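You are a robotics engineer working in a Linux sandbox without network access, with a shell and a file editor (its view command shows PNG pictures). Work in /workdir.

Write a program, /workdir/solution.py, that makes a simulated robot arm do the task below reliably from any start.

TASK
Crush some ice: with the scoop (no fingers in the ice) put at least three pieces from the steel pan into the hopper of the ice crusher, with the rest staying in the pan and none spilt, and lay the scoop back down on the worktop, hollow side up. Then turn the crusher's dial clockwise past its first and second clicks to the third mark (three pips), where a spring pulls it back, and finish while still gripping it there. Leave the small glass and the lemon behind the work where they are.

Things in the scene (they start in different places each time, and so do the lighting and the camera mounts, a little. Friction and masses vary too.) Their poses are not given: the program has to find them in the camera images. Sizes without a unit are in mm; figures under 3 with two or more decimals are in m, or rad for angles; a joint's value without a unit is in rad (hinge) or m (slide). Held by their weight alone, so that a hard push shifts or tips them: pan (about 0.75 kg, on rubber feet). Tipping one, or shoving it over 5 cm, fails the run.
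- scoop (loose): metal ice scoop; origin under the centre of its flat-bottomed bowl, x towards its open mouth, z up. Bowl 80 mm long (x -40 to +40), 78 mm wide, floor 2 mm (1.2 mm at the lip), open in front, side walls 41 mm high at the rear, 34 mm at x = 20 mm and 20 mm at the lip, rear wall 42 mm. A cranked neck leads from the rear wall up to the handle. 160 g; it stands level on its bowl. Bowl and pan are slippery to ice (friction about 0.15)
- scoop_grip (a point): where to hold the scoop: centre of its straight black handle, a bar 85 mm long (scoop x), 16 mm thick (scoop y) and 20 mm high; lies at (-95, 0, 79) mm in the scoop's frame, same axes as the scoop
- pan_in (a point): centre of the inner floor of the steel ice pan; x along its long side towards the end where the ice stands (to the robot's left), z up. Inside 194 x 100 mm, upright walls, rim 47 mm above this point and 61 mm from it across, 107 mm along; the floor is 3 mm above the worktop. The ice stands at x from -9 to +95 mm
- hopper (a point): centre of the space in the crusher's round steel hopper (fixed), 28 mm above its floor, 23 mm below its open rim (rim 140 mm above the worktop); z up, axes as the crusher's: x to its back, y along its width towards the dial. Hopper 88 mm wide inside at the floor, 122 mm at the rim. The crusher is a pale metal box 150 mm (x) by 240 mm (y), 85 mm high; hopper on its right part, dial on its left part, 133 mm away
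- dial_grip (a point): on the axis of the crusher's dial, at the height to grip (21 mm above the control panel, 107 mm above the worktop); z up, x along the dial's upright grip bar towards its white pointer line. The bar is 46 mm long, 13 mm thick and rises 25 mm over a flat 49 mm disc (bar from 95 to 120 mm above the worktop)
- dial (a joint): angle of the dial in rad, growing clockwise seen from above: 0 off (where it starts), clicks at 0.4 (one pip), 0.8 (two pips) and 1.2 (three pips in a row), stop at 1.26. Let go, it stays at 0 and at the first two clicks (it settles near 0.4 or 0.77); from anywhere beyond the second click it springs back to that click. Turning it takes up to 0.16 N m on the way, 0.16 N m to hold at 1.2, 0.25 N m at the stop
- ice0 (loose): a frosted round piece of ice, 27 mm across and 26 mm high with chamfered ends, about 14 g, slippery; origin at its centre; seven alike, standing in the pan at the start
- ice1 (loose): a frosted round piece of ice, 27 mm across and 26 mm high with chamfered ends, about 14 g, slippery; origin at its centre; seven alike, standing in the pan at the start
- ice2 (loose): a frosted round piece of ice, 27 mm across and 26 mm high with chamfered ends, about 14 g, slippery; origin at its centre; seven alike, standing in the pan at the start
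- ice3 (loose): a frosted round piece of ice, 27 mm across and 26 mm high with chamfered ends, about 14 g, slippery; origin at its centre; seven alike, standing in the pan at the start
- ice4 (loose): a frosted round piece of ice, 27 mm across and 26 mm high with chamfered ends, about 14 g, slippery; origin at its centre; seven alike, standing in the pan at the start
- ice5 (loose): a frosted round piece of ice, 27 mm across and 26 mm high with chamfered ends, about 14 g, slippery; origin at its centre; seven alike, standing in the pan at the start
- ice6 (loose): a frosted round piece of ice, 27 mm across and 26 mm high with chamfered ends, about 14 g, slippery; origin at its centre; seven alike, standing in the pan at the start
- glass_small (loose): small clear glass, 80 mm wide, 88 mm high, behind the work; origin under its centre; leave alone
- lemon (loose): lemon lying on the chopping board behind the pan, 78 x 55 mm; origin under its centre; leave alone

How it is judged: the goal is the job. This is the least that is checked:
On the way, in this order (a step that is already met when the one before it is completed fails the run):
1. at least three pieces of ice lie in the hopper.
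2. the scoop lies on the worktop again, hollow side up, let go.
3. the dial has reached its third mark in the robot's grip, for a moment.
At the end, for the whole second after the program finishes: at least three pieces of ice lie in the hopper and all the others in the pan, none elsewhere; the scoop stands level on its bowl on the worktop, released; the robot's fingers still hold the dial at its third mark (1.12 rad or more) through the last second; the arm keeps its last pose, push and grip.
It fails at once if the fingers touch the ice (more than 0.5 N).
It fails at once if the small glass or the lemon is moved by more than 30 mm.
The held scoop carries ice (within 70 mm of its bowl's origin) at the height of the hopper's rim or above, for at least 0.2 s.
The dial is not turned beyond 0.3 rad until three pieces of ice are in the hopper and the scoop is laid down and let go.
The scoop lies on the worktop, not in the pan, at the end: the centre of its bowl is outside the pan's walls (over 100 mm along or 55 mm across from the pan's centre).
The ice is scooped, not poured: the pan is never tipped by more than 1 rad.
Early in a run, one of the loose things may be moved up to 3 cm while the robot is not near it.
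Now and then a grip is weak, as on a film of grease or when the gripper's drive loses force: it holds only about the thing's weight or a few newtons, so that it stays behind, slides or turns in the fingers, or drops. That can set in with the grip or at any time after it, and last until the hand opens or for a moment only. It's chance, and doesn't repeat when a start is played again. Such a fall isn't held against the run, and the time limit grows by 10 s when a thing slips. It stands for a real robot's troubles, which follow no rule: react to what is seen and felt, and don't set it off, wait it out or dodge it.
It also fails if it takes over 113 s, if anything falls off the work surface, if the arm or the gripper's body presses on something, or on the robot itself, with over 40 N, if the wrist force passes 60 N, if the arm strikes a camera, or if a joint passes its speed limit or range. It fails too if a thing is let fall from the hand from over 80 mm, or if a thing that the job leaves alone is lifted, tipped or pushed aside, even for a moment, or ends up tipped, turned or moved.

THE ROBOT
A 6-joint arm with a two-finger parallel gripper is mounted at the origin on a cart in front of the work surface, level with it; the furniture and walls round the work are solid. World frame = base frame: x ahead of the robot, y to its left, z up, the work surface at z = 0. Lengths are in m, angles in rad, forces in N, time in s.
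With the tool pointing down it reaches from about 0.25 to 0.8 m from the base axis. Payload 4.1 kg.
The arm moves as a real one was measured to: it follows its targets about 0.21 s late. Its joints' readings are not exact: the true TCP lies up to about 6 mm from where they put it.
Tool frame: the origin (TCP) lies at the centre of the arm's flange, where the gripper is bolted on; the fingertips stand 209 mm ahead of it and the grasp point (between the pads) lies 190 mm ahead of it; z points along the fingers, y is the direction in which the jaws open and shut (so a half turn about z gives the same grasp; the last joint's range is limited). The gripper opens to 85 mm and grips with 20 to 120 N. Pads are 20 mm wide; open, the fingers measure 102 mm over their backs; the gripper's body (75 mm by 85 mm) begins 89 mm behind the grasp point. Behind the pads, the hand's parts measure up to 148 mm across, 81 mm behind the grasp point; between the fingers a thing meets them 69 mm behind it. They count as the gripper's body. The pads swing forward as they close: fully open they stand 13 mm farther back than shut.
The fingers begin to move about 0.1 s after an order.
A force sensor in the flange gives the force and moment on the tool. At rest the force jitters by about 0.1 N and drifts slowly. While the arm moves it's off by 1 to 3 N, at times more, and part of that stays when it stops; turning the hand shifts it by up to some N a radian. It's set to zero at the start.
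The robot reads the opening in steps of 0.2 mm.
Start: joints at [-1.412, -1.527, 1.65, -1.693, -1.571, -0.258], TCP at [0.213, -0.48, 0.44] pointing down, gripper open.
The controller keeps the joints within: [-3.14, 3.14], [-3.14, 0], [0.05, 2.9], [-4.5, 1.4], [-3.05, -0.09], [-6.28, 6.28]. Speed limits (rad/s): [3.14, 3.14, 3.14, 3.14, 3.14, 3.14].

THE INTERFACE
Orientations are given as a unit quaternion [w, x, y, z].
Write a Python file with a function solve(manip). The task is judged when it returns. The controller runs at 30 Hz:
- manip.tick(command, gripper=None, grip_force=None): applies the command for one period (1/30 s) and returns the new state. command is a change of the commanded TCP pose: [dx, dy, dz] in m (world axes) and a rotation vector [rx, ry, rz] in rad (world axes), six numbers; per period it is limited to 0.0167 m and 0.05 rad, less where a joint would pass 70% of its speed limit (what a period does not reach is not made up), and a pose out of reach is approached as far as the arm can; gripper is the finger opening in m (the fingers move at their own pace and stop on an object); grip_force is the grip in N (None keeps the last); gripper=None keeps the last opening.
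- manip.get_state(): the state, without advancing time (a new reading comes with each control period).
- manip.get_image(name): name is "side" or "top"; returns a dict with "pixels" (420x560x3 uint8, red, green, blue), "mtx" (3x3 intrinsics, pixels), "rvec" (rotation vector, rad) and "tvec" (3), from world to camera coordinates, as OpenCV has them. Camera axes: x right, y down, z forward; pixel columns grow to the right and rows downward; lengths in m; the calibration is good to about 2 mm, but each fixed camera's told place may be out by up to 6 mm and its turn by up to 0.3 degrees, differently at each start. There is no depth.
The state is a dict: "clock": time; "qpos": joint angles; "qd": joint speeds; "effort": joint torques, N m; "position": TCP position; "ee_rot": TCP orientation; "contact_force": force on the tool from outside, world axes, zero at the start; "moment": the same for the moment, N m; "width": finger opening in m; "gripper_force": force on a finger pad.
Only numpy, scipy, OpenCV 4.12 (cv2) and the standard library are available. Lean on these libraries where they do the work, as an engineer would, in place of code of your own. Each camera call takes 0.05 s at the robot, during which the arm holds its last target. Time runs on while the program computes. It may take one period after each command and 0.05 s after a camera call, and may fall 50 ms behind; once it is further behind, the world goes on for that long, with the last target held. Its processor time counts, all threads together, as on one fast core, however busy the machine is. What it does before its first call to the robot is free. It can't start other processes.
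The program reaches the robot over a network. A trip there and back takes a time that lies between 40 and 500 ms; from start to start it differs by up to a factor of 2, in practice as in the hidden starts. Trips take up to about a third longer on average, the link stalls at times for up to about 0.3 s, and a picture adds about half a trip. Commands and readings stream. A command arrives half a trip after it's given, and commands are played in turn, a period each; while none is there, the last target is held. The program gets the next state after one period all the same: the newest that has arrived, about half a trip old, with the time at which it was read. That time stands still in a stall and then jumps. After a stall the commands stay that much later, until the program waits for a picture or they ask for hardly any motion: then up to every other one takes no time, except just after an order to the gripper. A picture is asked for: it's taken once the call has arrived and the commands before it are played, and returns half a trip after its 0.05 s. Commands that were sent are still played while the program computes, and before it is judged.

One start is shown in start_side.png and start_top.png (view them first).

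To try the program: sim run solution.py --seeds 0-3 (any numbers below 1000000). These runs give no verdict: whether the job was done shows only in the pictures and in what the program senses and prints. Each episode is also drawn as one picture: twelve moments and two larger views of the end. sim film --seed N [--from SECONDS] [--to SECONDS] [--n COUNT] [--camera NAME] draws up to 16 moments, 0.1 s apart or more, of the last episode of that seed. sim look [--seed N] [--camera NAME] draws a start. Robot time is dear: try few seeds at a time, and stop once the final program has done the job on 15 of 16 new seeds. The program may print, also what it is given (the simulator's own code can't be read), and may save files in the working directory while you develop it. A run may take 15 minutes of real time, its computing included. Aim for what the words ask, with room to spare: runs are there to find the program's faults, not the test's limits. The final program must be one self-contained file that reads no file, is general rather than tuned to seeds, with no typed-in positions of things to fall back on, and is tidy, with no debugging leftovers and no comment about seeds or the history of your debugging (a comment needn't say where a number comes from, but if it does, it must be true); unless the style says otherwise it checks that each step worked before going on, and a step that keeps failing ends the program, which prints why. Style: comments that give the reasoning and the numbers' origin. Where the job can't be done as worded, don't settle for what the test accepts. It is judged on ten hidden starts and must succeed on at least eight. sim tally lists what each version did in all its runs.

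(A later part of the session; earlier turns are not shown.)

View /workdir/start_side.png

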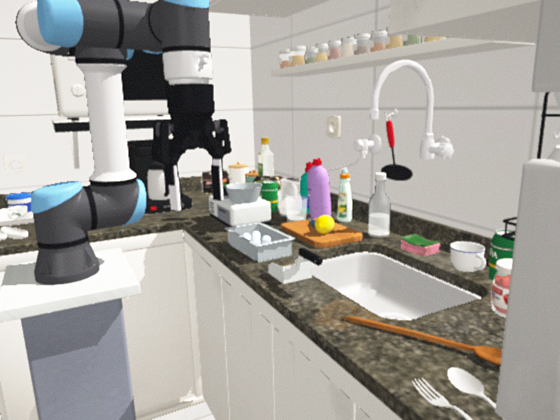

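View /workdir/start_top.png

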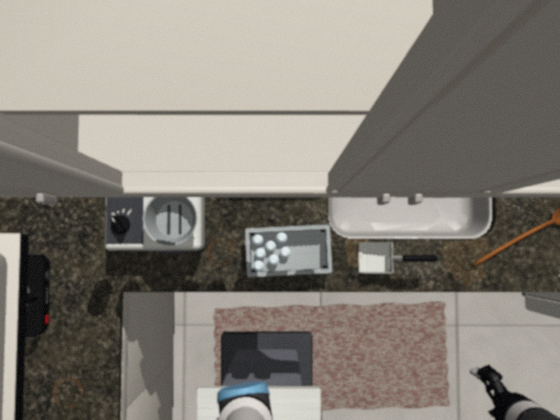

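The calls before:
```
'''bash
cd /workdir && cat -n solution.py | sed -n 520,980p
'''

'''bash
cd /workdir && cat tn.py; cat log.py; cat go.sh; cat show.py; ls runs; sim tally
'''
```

```text
   520	        self.wait(0.2)
   521	
   522	    def look(self, name="top"):
   523	        return View(self.manip.get_image(name))
   524	
   525	
   526	# ========================================= The job ========================================
   527	
   528	LEAN = 0.25                                  # the hand leans back on the handle, out of the top camera's way
   529	HAND_ON_SCOOP = pose(GRIP, pitch=-LEAN) @ DOWN
   530	SCOOP_IN_HAND = inv(HAND_ON_SCOOP)
   531	SCOOP_GRIP_FORCE, DIAL_GRIP_FORCE = 100, 50
   532	HANG = np.linalg.norm(LIP - GRIP)            # how far below the grasp point a turned scoop can reach
   533	STROKE_PITCH = 0.07                          # only the lip is on the floor, and ice does not yet slide off
   534	STROKE_START = 0.008                         # of the lip along the pan: the level scoop then fits inside
   535	CARRY_PITCH = -0.25                          # well past the ice's friction angle of 0.15
   536	CARRY_Z = HOPPER_RIM + 0.035                 # of the lip; the heel hangs 20 mm lower
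   537	POUR_X = -0.025                              # of the lip: ice leaves at some 0.3 m/s and lands mid-hopper
   538	PAN_TRIM = 0.0015                            # measured: the bowl meets the pan's far side this much early
   539	WEAVE_PERIOD = 2.0
   540	TRIES = 4
   541	
   542	
   543	def weave(t):
   544	    """Forward offset, sideways offset and yaw of the lip in the pan, t seconds into a stroke.
   545	
   546	    Pushed straight, the pieces line up along the pan's sides and block the bowl's walls. So each front
   547	    corner in turn jabs in along the pan's side and hooks the piece there inwards. The amplitudes and
   548	    the yaw's lead were chosen in a model of sliding discs. It starts square, along the pan's right side."""
   549	    phase = 2 * np.pi * t / WEAVE_PERIOD
   550	    yaw = 0.19 * np.sin(phase)
   551	    play = PAN_IN[1] - BOWL[-1, 1] * np.cos(yaw)
   552	    heel = 2 * LIP[0] * np.sin(yaw)                          # the heel must stay inside the pan too
   553	    y = np.clip(0.0143 * np.sin(phase - 1.1), max(heel, 0) - play, min(heel, 0) + play)
   554	    return -0.0025 * np.sin(2 * (phase - 1.1)), y, yaw
   555	
   556	
   557	class Job:
   558	    """`pan`, `crusher` and `scoop` are poses as the top camera sees them; `bias` takes them to the arm's frame."""
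   559	
   560	    def __init__(self, manip):
   561	        self.arm = Arm(manip)
   562	        self.first_top, side = self.arm.look(), self.arm.look("side")
   563	        self.crusher = find_crusher(self.first_top)
   564	        self.first_pan = self.pan = find_pan(self.first_top)
   565	        self.scoop = find_scoop(self.first_top)
   566	        self.side_mismatch = camera_mismatch(side, self.scoop)
   567	        self.bias = np.eye(4)
   568	        self.place = self.scoop              # where the scoop is put back
   569	        self.lip = SCOOP_IN_HAND @ pose(LIP)
   570	        self.left = ice_in_pan(self.first_top, self.pan)
   571	        self.seen_at_first = min(len(self.left), PIECES)     # in glaring light not all of them show
   572	        self.room_unseen = hidden_places(self.first_top, self.crusher)
   573	        self.in_hopper = 0
   574	        self.rounds = 0
   575	        self.scoop_in_pan = False
   576	
   577	    @property
   578	    def rest(self):
   579	        """The hand's pose with the scoop standing in its place."""
   580	        return self.bias @ self.place @ HAND_ON_SCOOP
   581	
   582	    def in_pan(self, x, y, z, yaw=0.0, pitch=STROKE_PITCH):
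   583	        return self.bias @ self.pan @ pose((x, y + PAN_TRIM, z), yaw, pitch)
   584	
   585	    def both_views(self):
   586	        self.arm.settle()
   587	        top, side = self.arm.look(), self.arm.look("side")
   588	        side.t = side.t + self.side_mismatch
   589	        return top, side
   590	
   591	    def see_scoop(self, near):
   592	        self.arm.settle()
   593	        try:
   594	            self.scoop = find_scoop(self.arm.look(), near)
   595	        except Failure:
   596	            raise Slip("the scoop is not seen standing on the worktop") from None
   597	
   598	    def held_scoop(self, views):
   599	        return find_held_scoop(views, inv(self.bias) @ self.arm.target @ self.lip @ pose(-LIP))
   600	
   601	    def check_held(self, views):
   602	        """A grip can slip without losing its force; then only the cameras show that the scoop has turned."""
   603	        moved, margin = self.held_scoop(views)
   604	        if margin > 0.15:
   605	            raise Slip(f"the scoop has turned {pitch_of(moved):.1f} rad in the fingers")
   606	
   607	    # ---- Taking the scoop ----
   608	
   609	    def take_scoop(self):
   610	        """Takes it from the worktop, looking again until the last moment since it may be moved."""
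   611	        arm = self.arm
   612	        height = 0.05
   613	        arm.move(up(height) @ self.bias @ self.scoop @ HAND_ON_SCOOP)
   614	        for _ in range(TRIES):
   615	            self.see_scoop(self.scoop)
   616	            grasp = self.bias @ self.scoop @ HAND_ON_SCOOP
   617	            miss = grasp[:3, 3] - arm.target[:3, 3]
   618	            if np.linalg.norm(miss) < 0.008:
   619	                break
   620	            if height and np.linalg.norm(miss[:2]) > 0.01:
   621	                arm.move(up(height) @ grasp)
   622	            arm.move(grasp, speed=0.15)
   623	            height = 0
   624	        else:
   625	            raise Failure("the scoop does not stay where it is seen")
   626	        self.grip_and_lift(0.015)
   627	
   628	        # The pads have centred the handle, so where the bowl is now seen shows how far the camera
   629	        # and the arm disagree across it. Along it, the offset is simply part of the grip.
   630	        view = arm.look()
   631	        told = arm.target @ SCOOP_IN_HAND
   632	        start = inv(self.bias) @ told
   633	        (along, across), share = refine(view, BOWL_MODEL, lambda p: start @ pose((*p, 0)),
   634	                                        np.zeros(2), (7.0, 4.0, 2.5, 2.0), slack=1.0)
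   635	        if share < 0.4 or abs(along) > 0.012:
   636	            raise Slip("the scoop is not seen where it was gripped")
   637	        self.bias = pose(-told[:3, 1] * across) @ self.bias
   638	        self.lip = SCOOP_IN_HAND @ pose(LIP + (along, 0, 0))
   639	        self.pan = find_pan(view)
   640	        self.left = ice_in_pan(view, self.pan)
   641	
   642	    def grip_and_lift(self, height):
   643	        arm = self.arm
   644	        arm.wait(0.2)
   645	        empty = arm.moment(6)
   646	        arm.close(SCOOP_GRIP_FORCE)
   647	        arm.move(up(height) @ arm.target, speed=0.1)
   648	        arm.settle()
   649	        arm.wait(0.1)
   650	        # 160 g some 0.12 m ahead of the flange is 0.19 N m; resting on its lip it is under half of that.
   651	        if (arm.moment(5) - empty) @ arm.target[:3, 1] < 0.11:
   652	            raise Slip("the scoop's weight is not felt")
   653	
   654	    # ---- Scooping and pouring ----
   655	
   656	    def enter_pan(self):
   657	        """Mouth first behind the rearmost piece, as the level scoop is longer than the free floor."""
   658	        arm = self.arm
   659	        usual = -0.020                                       # the ice starts at -9 mm
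   660	        x = np.clip(min((piece[0] for piece in self.left), default=0) - 0.024, -0.060, usual)
   661	        pitch = np.interp(x, (-0.060, usual), (0.92, 0.6))   # the bowl's floor passes 6 mm over the rear rim
   662	        arm.rise_to(GRIP[2] + PAN_RIM + 0.015)
   663	        arm.move(self.in_pan(x, -0.004, PAN_RIM + 0.022, pitch=pitch), self.lip)
   664	        # The lip stays 11 mm up: the camera's error along the handle tells on the height of a steep scoop.
   665	        arm.move(self.in_pan(x, -0.006, PAN_FLOOR + 0.011, pitch=pitch), self.lip, speed=0.12, guard=0.9)
   666	        if x < usual:
   667	            arm.move(self.in_pan(usual, -0.006, PAN_FLOOR + 0.011, pitch=0.6), self.lip, speed=0.08, guard=0.9)
   668	        arm.move(self.in_pan(STROKE_START, -0.007, PAN_FLOOR + 0.004), self.lip, speed=0.08, spin=0.6, guard=0.9)
   669	
   670	    def fill_scoop(self):
   671	        """Drives the lip under the ice, which the pan's end wall holds back; False if the ice stays jammed."""
   672	        arm = self.arm
   673	        arm.settle()
   674	        arm.wait(0.2)
   675	        side = self.pan[:3, 1]
   676	        free = arm.moment(8) @ side
   677	        contact = arm.touch(0.013, 0.004)
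   678	        if contact is None:
   679	            raise Slip("the lip does not meet the pan's floor")
   680	        x, _, z = apply(inv(self.in_pan(0, 0, 0, pitch=0)), (contact @ self.lip)[:3, 3])
   681	
   682	        def resistance():
   683	            return (arm.moment() @ side - free) / 0.27       # N; the lip is 0.27 m below the flange
   684	
   685	        def weaving(tick):
   686	            jab, y, yaw = weave(tick * DT)
   687	            return self.in_pan(x + jab, y, z, yaw)
   688	
   689	        # The pan slides at about 4 N, so the advance stops at 2.5 N, and slows once the pieces are packed.
   690	        arm.move(weaving(0), self.lip)
   691	        half_period = round(WEAVE_PERIOD / 2 / DT)
   692	        for tick in range(1, 14 * half_period + 1):
   693	            x += DT * np.interp(x, (0.028, 0.036), (0.016, 0.009)) * np.clip(1 - resistance() / 2.5, -1, 1)
   694	            arm.step(weaving(tick) @ inv(self.lip))
   695	            if x > 0.056 and tick % half_period == 0:        # square to the pan, along one of its sides
   696	                x -= self.follow_pan()
   697	                if x > 0.054:                                # two pieces in line would stop the lip at 45 mm
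   698	                    break
   699	                arm.move(weaving(tick), self.lip)
   700	        else:
   701	            return False
   702	
   703	        # Close to one side, the lip gets under the second row before the piece in the
   704	        # other corner stops it, at about 73 mm.
   705	        y = 0.9 * weave(tick * DT)[1]
   706	        arm.move(self.in_pan(x, y, z), self.lip)
   707	        while x < 0.075 and resistance() < 2.5:
   708	            x += DT * np.interp(x, (0.062, 0.068), (0.011, 0.007))
   709	            arm.step(self.in_pan(x, y, z) @ inv(self.lip))
   710	
   711	        # Heel down first, then rock back on the heel, so that the ice slides to the rear.
   712	        arm.move(self.in_pan(x - 0.001, 0.9 * y, z + 0.001, pitch=0), self.lip, spin=0.25)
   713	        arm.move(self.in_pan(x - 0.003, 0.6 * y, z + 0.028, pitch=CARRY_PITCH), self.lip, speed=0.06, spin=0.4)
   714	        arm.move(self.in_pan(x - 0.015, 0, PAN_RIM + 0.010, pitch=CARRY_PITCH), self.lip, speed=0.15)
   715	        self.check_held(self.both_views())
   716	        return True
   717	
   718	    def follow_pan(self):
   719	        """Finds the pan again by the end that the hand leaves in view; returns how far it has been pushed along."""
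   720	        view, old = self.arm.look(), self.pan
   721	        model = PAN_MODEL[PAN_MODEL[:, 0, 0] > 0]
   722	        region = np.repeat(old[:2, 3], 2) + (-0.10, 0.10, -0.05, 0.17)
   723	        p = search(view, model, PAN_RIM, yaw_of(old) + np.arange(-0.15, 0.16, 0.05), region)
   724	        self.pan = found("pan", refine(view, model, flat, p), 0.35)
   725	        if np.linalg.norm((self.pan - self.first_pan)[:2, 3]) > 0.040:
   726	            raise Failure("the ice is jammed, and the pan slides instead")
   727	        return apply(inv(old), self.pan[:3, 3])[0]
   728	
   729	    def pour(self):
   730	        arm = self.arm
   731	        hopper = pose((self.bias @ self.crusher)[:3, 3], np.pi / 2)
   732	        arm.move(up(CARRY_Z - (arm.target @ self.lip)[2, 3]) @ arm.target, speed=0.25)
   733	        arm.move(hopper @ pose((POUR_X, 0, CARRY_Z), pitch=CARRY_PITCH), self.lip, speed=0.25)
   734	        arm.move(hopper @ pose((POUR_X, 0, HOPPER_RIM + 0.012), pitch=0.08), self.lip, spin=0.6)
   735	        # Slowly through the friction angle, so that the pieces leave slowly.
   736	        arm.move(hopper @ pose((POUR_X, 0, HOPPER_RIM + 0.005), pitch=0.5), self.lip, spin=0.35)
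   737	        arm.wait(0.3)
   738	        arm.move(hopper @ pose((-0.06, 0, HOPPER_RIM + 0.025), pitch=0.1), self.lip)
   739	        arm.move(self.in_pan(-0.02, 0, PAN_RIM + 0.05, pitch=0), self.lip)
   740	
   741	    def count_ice(self, view):
   742	        """Where part of the hopper is hidden, pieces that have left the pan are taken to be in that part."""
   743	        self.pan = find_pan(view)
   744	        self.left = ice_in_pan(view, self.pan)
   745	        seen = len(ice_in_hopper(view, self.first_top, self.crusher))
   746	        self.in_hopper = max(seen, min(self.seen_at_first - len(self.left), seen + self.room_unseen) if seen else 0)
   747	        print(f"{seen} pieces seen in the hopper, {len(self.left)} in the pan")
   748	
   749	    def transfer_ice(self):
   750	        """With the scoop in the hand: scoops until the hopper has enough, and ends above the scoop's place."""
   751	        arm = self.arm
   752	        while self.in_hopper < PIECES_WANTED:
   753	            if self.rounds == TRIES:
   754	                raise Failure(f"only {self.in_hopper} pieces are in the hopper after {TRIES} scoops")
   755	            if not self.scoop_in_pan:
   756	                self.enter_pan()
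   757	            self.scoop_in_pan = False
   758	            filled = self.fill_scoop()
   759	            self.rounds += 1
   760	            if filled:
   761	                self.pour()
   762	            else:
   763	                # Mouth down, so that no piece rides out of the pan.
   764	                arm.move(self.in_pan(0.03, 0, PAN_FLOOR + 0.008, pitch=0.45), self.lip, speed=0.08, spin=0.5)
   765	                arm.move(self.in_pan(0.0, 0, PAN_RIM + 0.020, pitch=0.45), self.lip, speed=0.1)
   766	            arm.move(up(0.075) @ self.rest)
   767	            views = self.both_views()
   768	            self.count_ice(views[0])
   769	            self.check_held(views)
   770	
   771	    def lay_down(self):
   772	        arm = self.arm
   773	        arm.move(up(0.010) @ self.rest, speed=0.15, guard=0.9)
   774	        arm.move(up(0.0015) @ self.rest, speed=0.03)
   775	        arm.settle()
   776	        self.let_go()
   777	        self.see_scoop(self.place)
   778	        if np.linalg.norm((self.scoop - self.place)[:3, 3]) > 0.025:
   779	            raise Slip("the scoop does not stand where it was put")
   780	
   781	    def let_go(self):
   782	        """Opens the hand and lifts it clear of the scoop, the hopper and the dial."""
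   783	        self.arm.open(0.085)
   784	        self.arm.rise_to(max(self.arm.target[2, 3] + 0.04, GRIP[2] + HOPPER_RIM))
   785	
   786	    # ---- After a slip ----
   787	
   788	    def recover(self):
   789	        """Gets the scoop to stand level again, on the worktop or on the pan's floor, with the hand clear."""
   790	        arm = self.arm
   791	        for _ in range(TRIES):
   792	            try:
   793	                arm.grip = 0.0
   794	                arm.settle()
   795	                # Low down, the scoop is on the worktop or the pan's floor already, or just over it.
   796	                if arm.holds() and arm.state["gripper_force"] > 2 and arm.target[2, 3] > GRIP[2] + 0.03:
   797	                    self.bring_back()
   798	                self.let_go()
   799	                arm.move(up(0.16) @ self.rest)
   800	                top, side = self.both_views()
   801	                self.count_ice(top)
   802	                scoop = find_fallen_scoop(top, side, (*REACH[:2], self.rest[1, 3] - 0.12, self.crusher[1, 3] + 0.10))
   803	                level = scoop[2, 2] > np.cos(0.2) and scoop[2, 3] < 0.013
   804	                self.scoop_in_pan = level and self.in_hopper < PIECES_WANTED and np.all(
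   805	                    np.abs(apply(inv(self.pan), scoop[:3, 3])[:2]) < PAN_IN) and scoop[:3, 0] @ self.pan[:3, 0] > 0.9
   806	                near_its_place = np.linalg.norm((scoop - self.place)[:2, 3]) < 0.05
   807	                if self.scoop_in_pan or level and near_its_place and scoop[1, 0] > 0.8:
   808	                    yaw = yaw_of(scoop)
   809	                    self.scoop = flat((*(apply(scoop, GRIP) - apply(pose(yaw=yaw), GRIP))[:2], yaw))
   810	                    return
   811	                self.pick_up(scoop)
   812	            except Slip as slip:
   813	                print(f"slip: {slip}")
   814	        raise Failure("cannot get the scoop to stand level again")
   815	
   816	    def pick_up(self, scoop):
   817	        """Grips a scoop that lies askew, by its handle, with the jaws level."""
   818	        arm = self.arm
   819	        yaw = yaw_of(scoop)
   820	        if abs(np.arctan2(scoop[2, 1], scoop[2, 2])) > 0.8:
   821	            raise Failure("the scoop has fallen on its side")
   822	        # The hand stays within 0.6 rad of upright and the fingertips 10 mm over the worktop.
   823	        point = np.maximum(apply(self.bias @ scoop, GRIP) + (0, 0, 0.003), (-np.inf, -np.inf, TIP + 0.010))
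   824	        grasp = pose(point, yaw, np.clip(pitch_of(scoop) - LEAN, -0.6, 0.6)) @ DOWN
   825	        above = grasp @ up(-0.06)
   826	        arm.move(up(max(0, 0.24 - above[2, 3])) @ above)
   827	        arm.open(0.060)
   828	        arm.move(above)
   829	        arm.move(grasp, speed=0.08)
   830	        arm.settle()
   831	        arm.close(SCOOP_GRIP_FORCE)
   832	        self.lip = SCOOP_IN_HAND @ pose(LIP)
   833	        arm.rise_to(max(point[2], GRIP[2]) + 0.04, speed=0.1)
   834	
   835	    def bring_back(self):
   836	        """Sets a scoop that sits anyhow in the fingers down in its place."""
   837	        arm = self.arm
   838	        arm.grip = 1.0                                       # a weak grip will do; an empty hand will not
   839	        by_crusher = np.linalg.norm((arm.target - self.crusher)[:2, 3]) < 0.22
   840	        arm.rise_to((HOPPER_RIM if by_crusher else PAN_RIM) + HANG + 0.015, speed=0.2)
   841	        arm.move(up(arm.target[2, 3] - self.rest[2, 3]) @ self.rest, speed=0.25)
   842	        arm.move(up(HANG + 0.025 - self.rest[2, 3]) @ self.rest)
   843	        moved, _ = self.held_scoop(self.both_views())
   844	        lip = self.lip @ pose(-LIP) @ moved @ pose(LIP)
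   845	        place = self.rest @ self.lip
   846	
   847	        # Turning the hand levels a raised mouth and a slightly lowered one. What is left over is
   848	        # taken out on the worktop: the scoop pivots on its lip and turns in a light grip.
   849	        hanging = pitch_of(arm.target @ lip)
   850	        pitch = hanging if hanging > 0.4 else 0.03
   851	        arm.move(up(0.011) @ place @ pose(pitch=pitch), lip, speed=0.15, spin=0.6)
   852	        arm.settle()
   853	        arm.wait(0.2)
   854	        contact = arm.touch(0.024, 0.006)
   855	        if contact is None:
   856	            return
   857	        arm.move(contact)
   858	        if hanging > 0.4:
   859	            arm.step(arm.target, grip_force=20)
   860	            pivot, hand = arm.target @ lip, arm.target.copy()
   861	            reach = inv(lip)[:3, 3]
   862	            for turned in np.linspace(0, pitch, round(pitch / 0.4 / DT)):
   863	                hand[:3, 3] = apply(pivot @ pose(pitch=-turned), reach)
   864	                arm.step(hand.copy())
   865	        arm.settle()
   866	
   867	    def retake_in_pan(self):
   868	        """Grips the scoop where it stands in the pan, leaving any ice in it, ready for another stroke."""
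   869	        arm = self.arm
   870	        grasp = self.bias @ up(PAN_FLOOR) @ self.scoop @ HAND_ON_SCOOP
   871	        arm.move(up(0.05) @ grasp)
   872	        arm.move(grasp, speed=0.15)
   873	        arm.settle()
   874	        self.lip = SCOOP_IN_HAND @ pose(LIP)
   875	        self.grip_and_lift(0.005)
   876	        x = apply(inv(self.pan) @ self.scoop, LIP)[0]
   877	        arm.move(self.in_pan(np.clip(x - 0.008, STROKE_START, 0.05), -0.007, PAN_FLOOR + 0.005), self.lip, speed=0.05)
   878	
   879	    def deliver_ice(self):
   880	        """Ends with enough ice in the hopper and the scoop standing on the worktop, let go."""
   881	        for _ in range(TRIES):
   882	            try:
   883	                if self.scoop_in_pan:
   884	                    self.retake_in_pan()
   885	                else:
   886	                    self.take_scoop()
   887	                self.transfer_ice()
   888	                self.lay_down()
   889	                return
   890	            except Slip as slip:
   891	                print(f"slip: {slip}")
   892	            self.recover()
   893	            if self.in_hopper >= PIECES_WANTED:
   894	                return
   895	        raise Failure("the scoop keeps slipping")
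   896	
   897	    # ---- The dial ----
   898	
   899	    def turn_dial(self):
   900	        arm = self.arm
   901	        # The fingertips stay 8 mm over the disc, more than the arm's 6 mm of error.
   902	        off = self.bias @ self.crusher @ pose((*DIAL_XY, DISC_Z + 0.008 + TIP), DIAL_OFF_YAW) @ DOWN
   903	        centre = off[:3, 3].copy()
   904	
   905	        def hand(angle):
   906	            T = pose(yaw=-angle) @ off
   907	            T[:3, 3] = centre
   908	            return T
   909	
   910	        def comply(angle, **order):
   911	            """One period in which the hand gives way sideways, since the dial's axis is known only to a cm.
   912	
   913	            Force and position are read together, so adding the yield to the position read (not to the
   914	            target) points at the unloaded place however late the reading is. Returns the dial's torque."""
   915	            M = arm.moment() - free
   916	            force = np.array([-M[1], M[0]]) / 0.2            # the pads meet the bar 0.2 m from the flange
   917	            centre[:2] += 0.2 * (arm.measured()[:2, 3] + force / 16000 - centre[:2])     # about 16 N per mm
   918	            arm.step(hand(angle), **order)
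   919	            return M[2]
   920	
   921	        start = 0.02                                         # just off the lower stop
   922	        arm.move(up(0.08) @ hand(start))
   923	        for _ in range(TRIES):
   924	            arm.move(hand(start), speed=0.12)
   925	            arm.settle()
   926	            arm.wait(0.2)
   927	            free = arm.moment(8)
   928	            angle = start
   929	            try:
   930	                # Slowly and lightly at first: one finger meets the bar before the other.
   931	                for width in np.linspace(0.050, 0.010, 50):
   932	                    comply(angle, gripper=width, grip_force=20)
   933	                for _ in range(round(2 / DT)):
   934	                    comply(angle, gripper=0.0, grip_force=DIAL_GRIP_FORCE)
   935	                    if arm.state["gripper_force"] > 0.8 * DIAL_GRIP_FORCE:
   936	                        break
   937	                arm.grip = DIAL_GRIP_FORCE
   938	                torques = []
   939	                for s in np.minimum(np.arange(0, 5.7, DT) / 4.5, 1):     # 4.5 s of turning, then holding
   940	                    angle = start + (THIRD_MARK + 0.01 - start) * s * s * (3 - 2 * s)    # the pads yield 0.01
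   941	                    torque = comply(angle)
   942	                    if angle > 1.0:
   943	                        torques.append(torque)
   944	                # The torque's zero wanders as the hand turns, so the check is on its rise into the third
   945	                # click (measured: about 0.1 N m). Pads that lie flat on the bar are under 13 mm apart.
   946	                rise = np.mean(torques[-8:]) - min(torques)
   947	                if rise < 0.04 or arm.state["width"] > 0.013:
   948	                    raise Slip("the dial has not come round with the hand")
   949	                print(f"holding the dial at its third mark; the torque rose by {rise:.2f} N m into it")
   950	                return
   951	            except Slip as slip:
   952	                print(f"slip: {slip}")
   953	            # Let go, the dial falls to a click; closing the pads turns it to the hand's angle again.
   954	            arm.open(0.070)
   955	            start = min(angle, SECOND_CLICK)
   956	        raise Failure("cannot keep hold of the dial")
   957	
   958	
   959	def solve(manip):
   960	    try:
   961	        job = Job(manip)
   962	        job.deliver_ice()
   963	        job.turn_dial()
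   964	    except Failure as failure:
   965	        print(f"stopped: {failure}")
```

```text
from show import *; from solution import *; import glob
o=[]
for f in sorted(glob.glob('runs/*')):
    r=run(f);ims=[i for i in r['ims'] if i['state']['width']<.02 and i['name']=='top']
    if not ims or 'r000' in f: continue
    im=ims[0];v=View(im);s=im['state']
    H=np.eye(4);H[:3,:3]=Rotation.from_quat(s['ee_rot'],scalar_first=True).as_matrix();H[:3,3]=s['position'];st=H@up(.19)@SCOOP_IN_HAND
    p,q=refine(v,BOWL_MODEL,lambda p:st@pose((*p,0)),np.zeros(2),(7,4,2.5,2),slack=1.)
    T=st@pose((p[0],0,0));ys=np.arange(-.025,.0251,.0005)
    line=np.linspace((-.046,0,.060),(-.053,0,.080),6)
    pr=sample(v.grey,v.project(apply(T,line[:,None]+ys[:,None]*(0,1,0)))).mean(0)
    ridge=pr[14:-14]-np.maximum(pr[:-28],pr[28:]);sym=np.minimum(pr[14:-14],255)
    y=ys[14:-14];w=np.maximum(ridge-.5*ridge.max(),0)*(abs(y-y[ridge.argmax()])<.005);neck=w@y/w.sum()
    print(f,'bowl %.1f neck %.1f diff %.1f ridge %.0f'%(p[1]*1e3,neck*1e3,(neck-p[1])*1e3,ridge.max()))
    a=v.plan(v.rgb,st@pose((p[0],neck,.03)),np.arange(-.13,.05,.0005),np.arange(-.06,.06,.0005))[...,::-1].astype(np.uint8).copy()
    for c in (42,198): a[180:340:4,c]=(0,0,255)
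    for pt in line:
        cv2.circle(a,(120,int((pt[0]+.13-(pt[2]-.03)*.22)*2000)),1,(0,0,255))
    cv2.putText(a,f[5:9],(0,12),0,.5,(0,255,255));o.append(a)
while len(o)%9:o.append(o[0]*0)
cv2.imwrite('/tmp/a.png',np.vstack([np.hstack(o[i:i+9]) for i in range(0,len(o),9)]))

import pickle, os
class Spy:
    def __init__(s,m): s.m=m; s.log=[]; s.ims=[]; s.marks=[]; s.inj=[list(i) for i in INJ]; s.act=None
    def tick(s,c,**k):
        n=len(s.log)
        if s.act is None and s.inj:
            name,delay,dur,w,grease=s.inj[0]
            ks=[q for q,t in s.marks if t==name and q>=getattr(s,'last',0)]
            if ks and n>=ks[0]+delay*30: s.act=(n+dur*30,grease); s.inj.pop(0); k=dict(k,gripper=w); s.w=w; s.last=n+1; print('INJECT',name,round(n/30,1)); s.mark('INJ')
        elif s.act:
            if (k.get('gripper') or 0)>.02: s.act=None
            elif n>=s.act[0]: s.act=None; k=dict(k,gripper=0.0)
            else: k=dict(k,gripper=s.w)
        if s.act and s.act[1]: s.fake=n+25
        st=s.m.tick(c,**k)
        if n<getattr(s,'fake',0) and st['width']>.004: st=dict(st,gripper_force=100.)
        s.log.append(dict(st,cmd=np.array(c),**k)); return st
    def get_state(s): return s.m.get_state()
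    def get_image(s,n):
        im=s.m.get_image(n); s.ims.append(dict(im,name=n,k=len(s.log),state=s.m.get_state())); return im
    def mark(s,t): s.marks.append((len(s.log),t))
def _wrap(name):
    f=getattr(Job,name)
    def g(self,*a,**k):
        self.arm.manip.mark(name)
        if name in('recover','pick_up','bring_back','retake_in_pan','turn_dial'): print('>',name,round(self.arm.state['clock'],1))
        return f(self,*a,**k)
    setattr(Job,name,g)
for _n in 'take_scoop enter_pan fill_scoop follow_pan check_held pour lay_down recover pick_up bring_back retake_in_pan turn_dial'.split(): _wrap(_n)
def _show(name):
    f=globals()[name]
    def g(*a):
        r=f(*a); T=r[0] if isinstance(r,tuple) else r
        print(name,apply(T,GRIP).round(3),Rotation.from_matrix(T[:3,:3]).as_euler('ZYX').round(2),round(r[1],2) if isinstance(r,tuple) else ''); return r
    globals()[name]=g
_show('find_fallen_scoop');_show('find_held_scoop')
if TAG.startswith('x'):
    _w=weave
    def weave(t): return (0,-.009,0) if t<4 else _w(t)
_fp=Job.follow_pan
def _fp2(self):
    r=_fp(self);print('pan pushed',round(r,4),round(self.arm.state['clock'],1));return r
Job.follow_pan=_fp2
if TAG.startswith('s'):
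    _e=Job.enter_pan
    def _e2(self): self.left=[(-.05,0)];_e(self)
    Job.enter_pan=_e2
_solve=solve
def solve(m):
    spy=Spy(m)
    try: _solve(spy)
    finally:
        name='runs/%s_%d.pkl'%(TAG,abs(spy.ims[0]['tvec'][0])*1e5)
        pickle.dump(dict(log=spy.log,ims=spy.ims,marks=spy.marks),open(name,'wb')); print(name)
#!/bin/bash
# go.sh tag seeds inj
(cat solution.py; echo "TAG='$1'; INJ=${3:-[]}"; cat log.py) > t_$1.py; sim run t_$1.py --seeds $2
import sys,glob,pickle,numpy as np,cv2
from scipy.spatial.transform import Rotation
def run(n): return pickle.load(open(sorted(glob.glob('runs/r%03d_*'%n))[0],'rb')) if isinstance(n,int) else pickle.load(open(n,'rb'))
def sheet(r,out,name='top',box=(100,175,480,310),k=2,cols=3,sel=None):
    o=[]
    for i,im in enumerate(r['ims']):
        if im['name']!=name or (sel is not None and i not in sel): continue
        a=cv2.resize(im['pixels'][box[1]:box[3],box[0]:box[2],::-1],None,fx=k,fy=k,interpolation=cv2.INTER_CUBIC)
        cv2.putText(a,'%d t=%.1f'%(i,im['state']['clock']),(3,14),0,.5,(0,0,255),2);o.append(a)
    while len(o)%cols:o.append(o[0]*0)
    cv2.imwrite(out,np.vstack([np.hstack(o[i:i+cols]) for i in range(0,len(o),cols)]))
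def plot(r,out,t0=0,t1=999,W=1900,H=170):
    L=r['log'];t=np.array([l['clock'] for l in L]);m=(t>=t0)&(t<=t1);t0,t1=t[m][0],t[m][-1]
    g=lambda k:np.array([l[k] for l in L])
    R=Rotation.from_quat(g('ee_rot'),scalar_first=True).as_matrix()
    P=g('position')+R[:,:,2]*.19
    F=g('contact_force');M=g('moment')
    rows=[('F',F),('M flange',M),('M grasp',M-np.cross(R[:,:,2]*.19,F)),('xy',P[:,:2]),('z',P[:,2:]),('width',g('width')[:,None]),('gf',g('gripper_force')[:,None])]
    o=[]
    for n,y in rows:
        h=H*2 if n[0] in 'FM' else H//2+20
        a=np.full((h,W,3),255,np.uint8);lo,hi=y[m].min(),y[m].max()+1e-6
        X=lambda q:((q-t0)/(t1-t0)*(W-70)+60)
        for v in np.linspace(lo,hi,7 if h>200 else 3):
            yy=int(h-10-(v-lo)/(hi-lo)*(h-20));cv2.line(a,(55,yy),(W,yy),(225,)*3);cv2.putText(a,'%.3f'%v,(0,yy+4),0,.4,(0,0,0))
        for q in range(int(t0)+1,int(t1)+1,1 if t1-t0<45 else 2): cv2.line(a,(int(X(q)),0),(int(X(q)),h),(235,)*3);cv2.putText(a,str(q),(int(X(q)),h-1),0,.35,(0,0,0))
        for k,s in r['marks']:
            q=t[min(k,len(t)-1)]
            if t0<=q<=t1: cv2.line(a,(int(X(q)),0),(int(X(q)),h),(0,200,200));cv2.putText(a,s,(int(X(q)),24),0,.4,(0,120,120))
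        for j in range(y.shape[1]):
            cv2.polylines(a,[np.c_[X(t[m]),h-10-(y[m,j]-lo)/(hi-lo)*(h-20)].astype(np.int32)],False,[(0,0,255),(0,160,0),(255,0,0)][j])
        cv2.putText(a,n,(70,12),0,.5,(0,0,0));o.append(a)
    cv2.imwrite(out,np.vstack(o))
a_6193.pkl
b_5348.pkl
d_3139.pkl
f_4111.pkl
g_4181.pkl
h_5817.pkl
m_47.pkl
n_7265.pkl
r000_4060.pkl
r001_1195.pkl
r002_8539.pkl
r003_3718.pkl
r004_2491.pkl
r005_1512.pkl
r006_4174.pkl
s_1747.pkl
xa_6193.pkl
xc_2658.pkl
xe_2695.pkl
versions 1-7: 16 runs
version 8, t_b.py: 1 runs, on seeds 7; peak wrist force 8 N, highest fall 46 mm, largest shift of a thing to be left alone 0 mm
version 9, t_xa.py: 1 runs, on seeds 6; peak wrist force 15 N, highest fall 39 mm, largest shift of a thing to be left alone 0 mm
version 10, t_xc.py: 1 runs, on seeds 0; peak wrist force 11 N, highest fall 44 mm, largest shift of a thing to be left alone 0 mm
version 11, t_d.py: 1 runs, on seeds 8; peak wrist force 13 N, highest fall 38 mm, largest shift of a thing to be left alone 0 mm
version 12, t_xe.py: 1 runs, on seeds 9; peak wrist force 13 N, highest fall 36 mm, largest shift of a thing to be left alone 0 mm
version 13, t_f.py: 1 runs, on seeds 10; peak wrist force 11 N, highest fall 42 mm, largest shift of a thing to be left alone 0 mm
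version 14, t_g.py: 1 runs, on seeds 11; peak wrist force 9 N, highest fall 40 mm, largest shift of a thing to be left alone 0 mm
version 15, t_h.py: 1 runs, on seeds 12; peak wrist force 13 N, highest fall 36 mm, largest shift of a thing to be left alone 0 mm
version 16, t_s.py: 1 runs, on seeds 13; peak wrist force 10 N, highest fall 46 mm, largest shift of a thing to be left alone 0 mm
version 17, solution.py as it stands: 8 runs, on seeds 100-107; peak wrist force 34 N, highest fall 44 mm, largest shift of a thing to be left alone 0 mm
version 18, t_m.py: 1 runs, on seeds 102; peak wrist force 13 N, highest fall 0 mm, largest shift of a thing to be left alone 0 mm
version 19, t_n.py: 1 runs, on seeds 100; peak wrist force 34 N, highest fall 40 mm, largest shift of a thing to be left alone 0 mm
```

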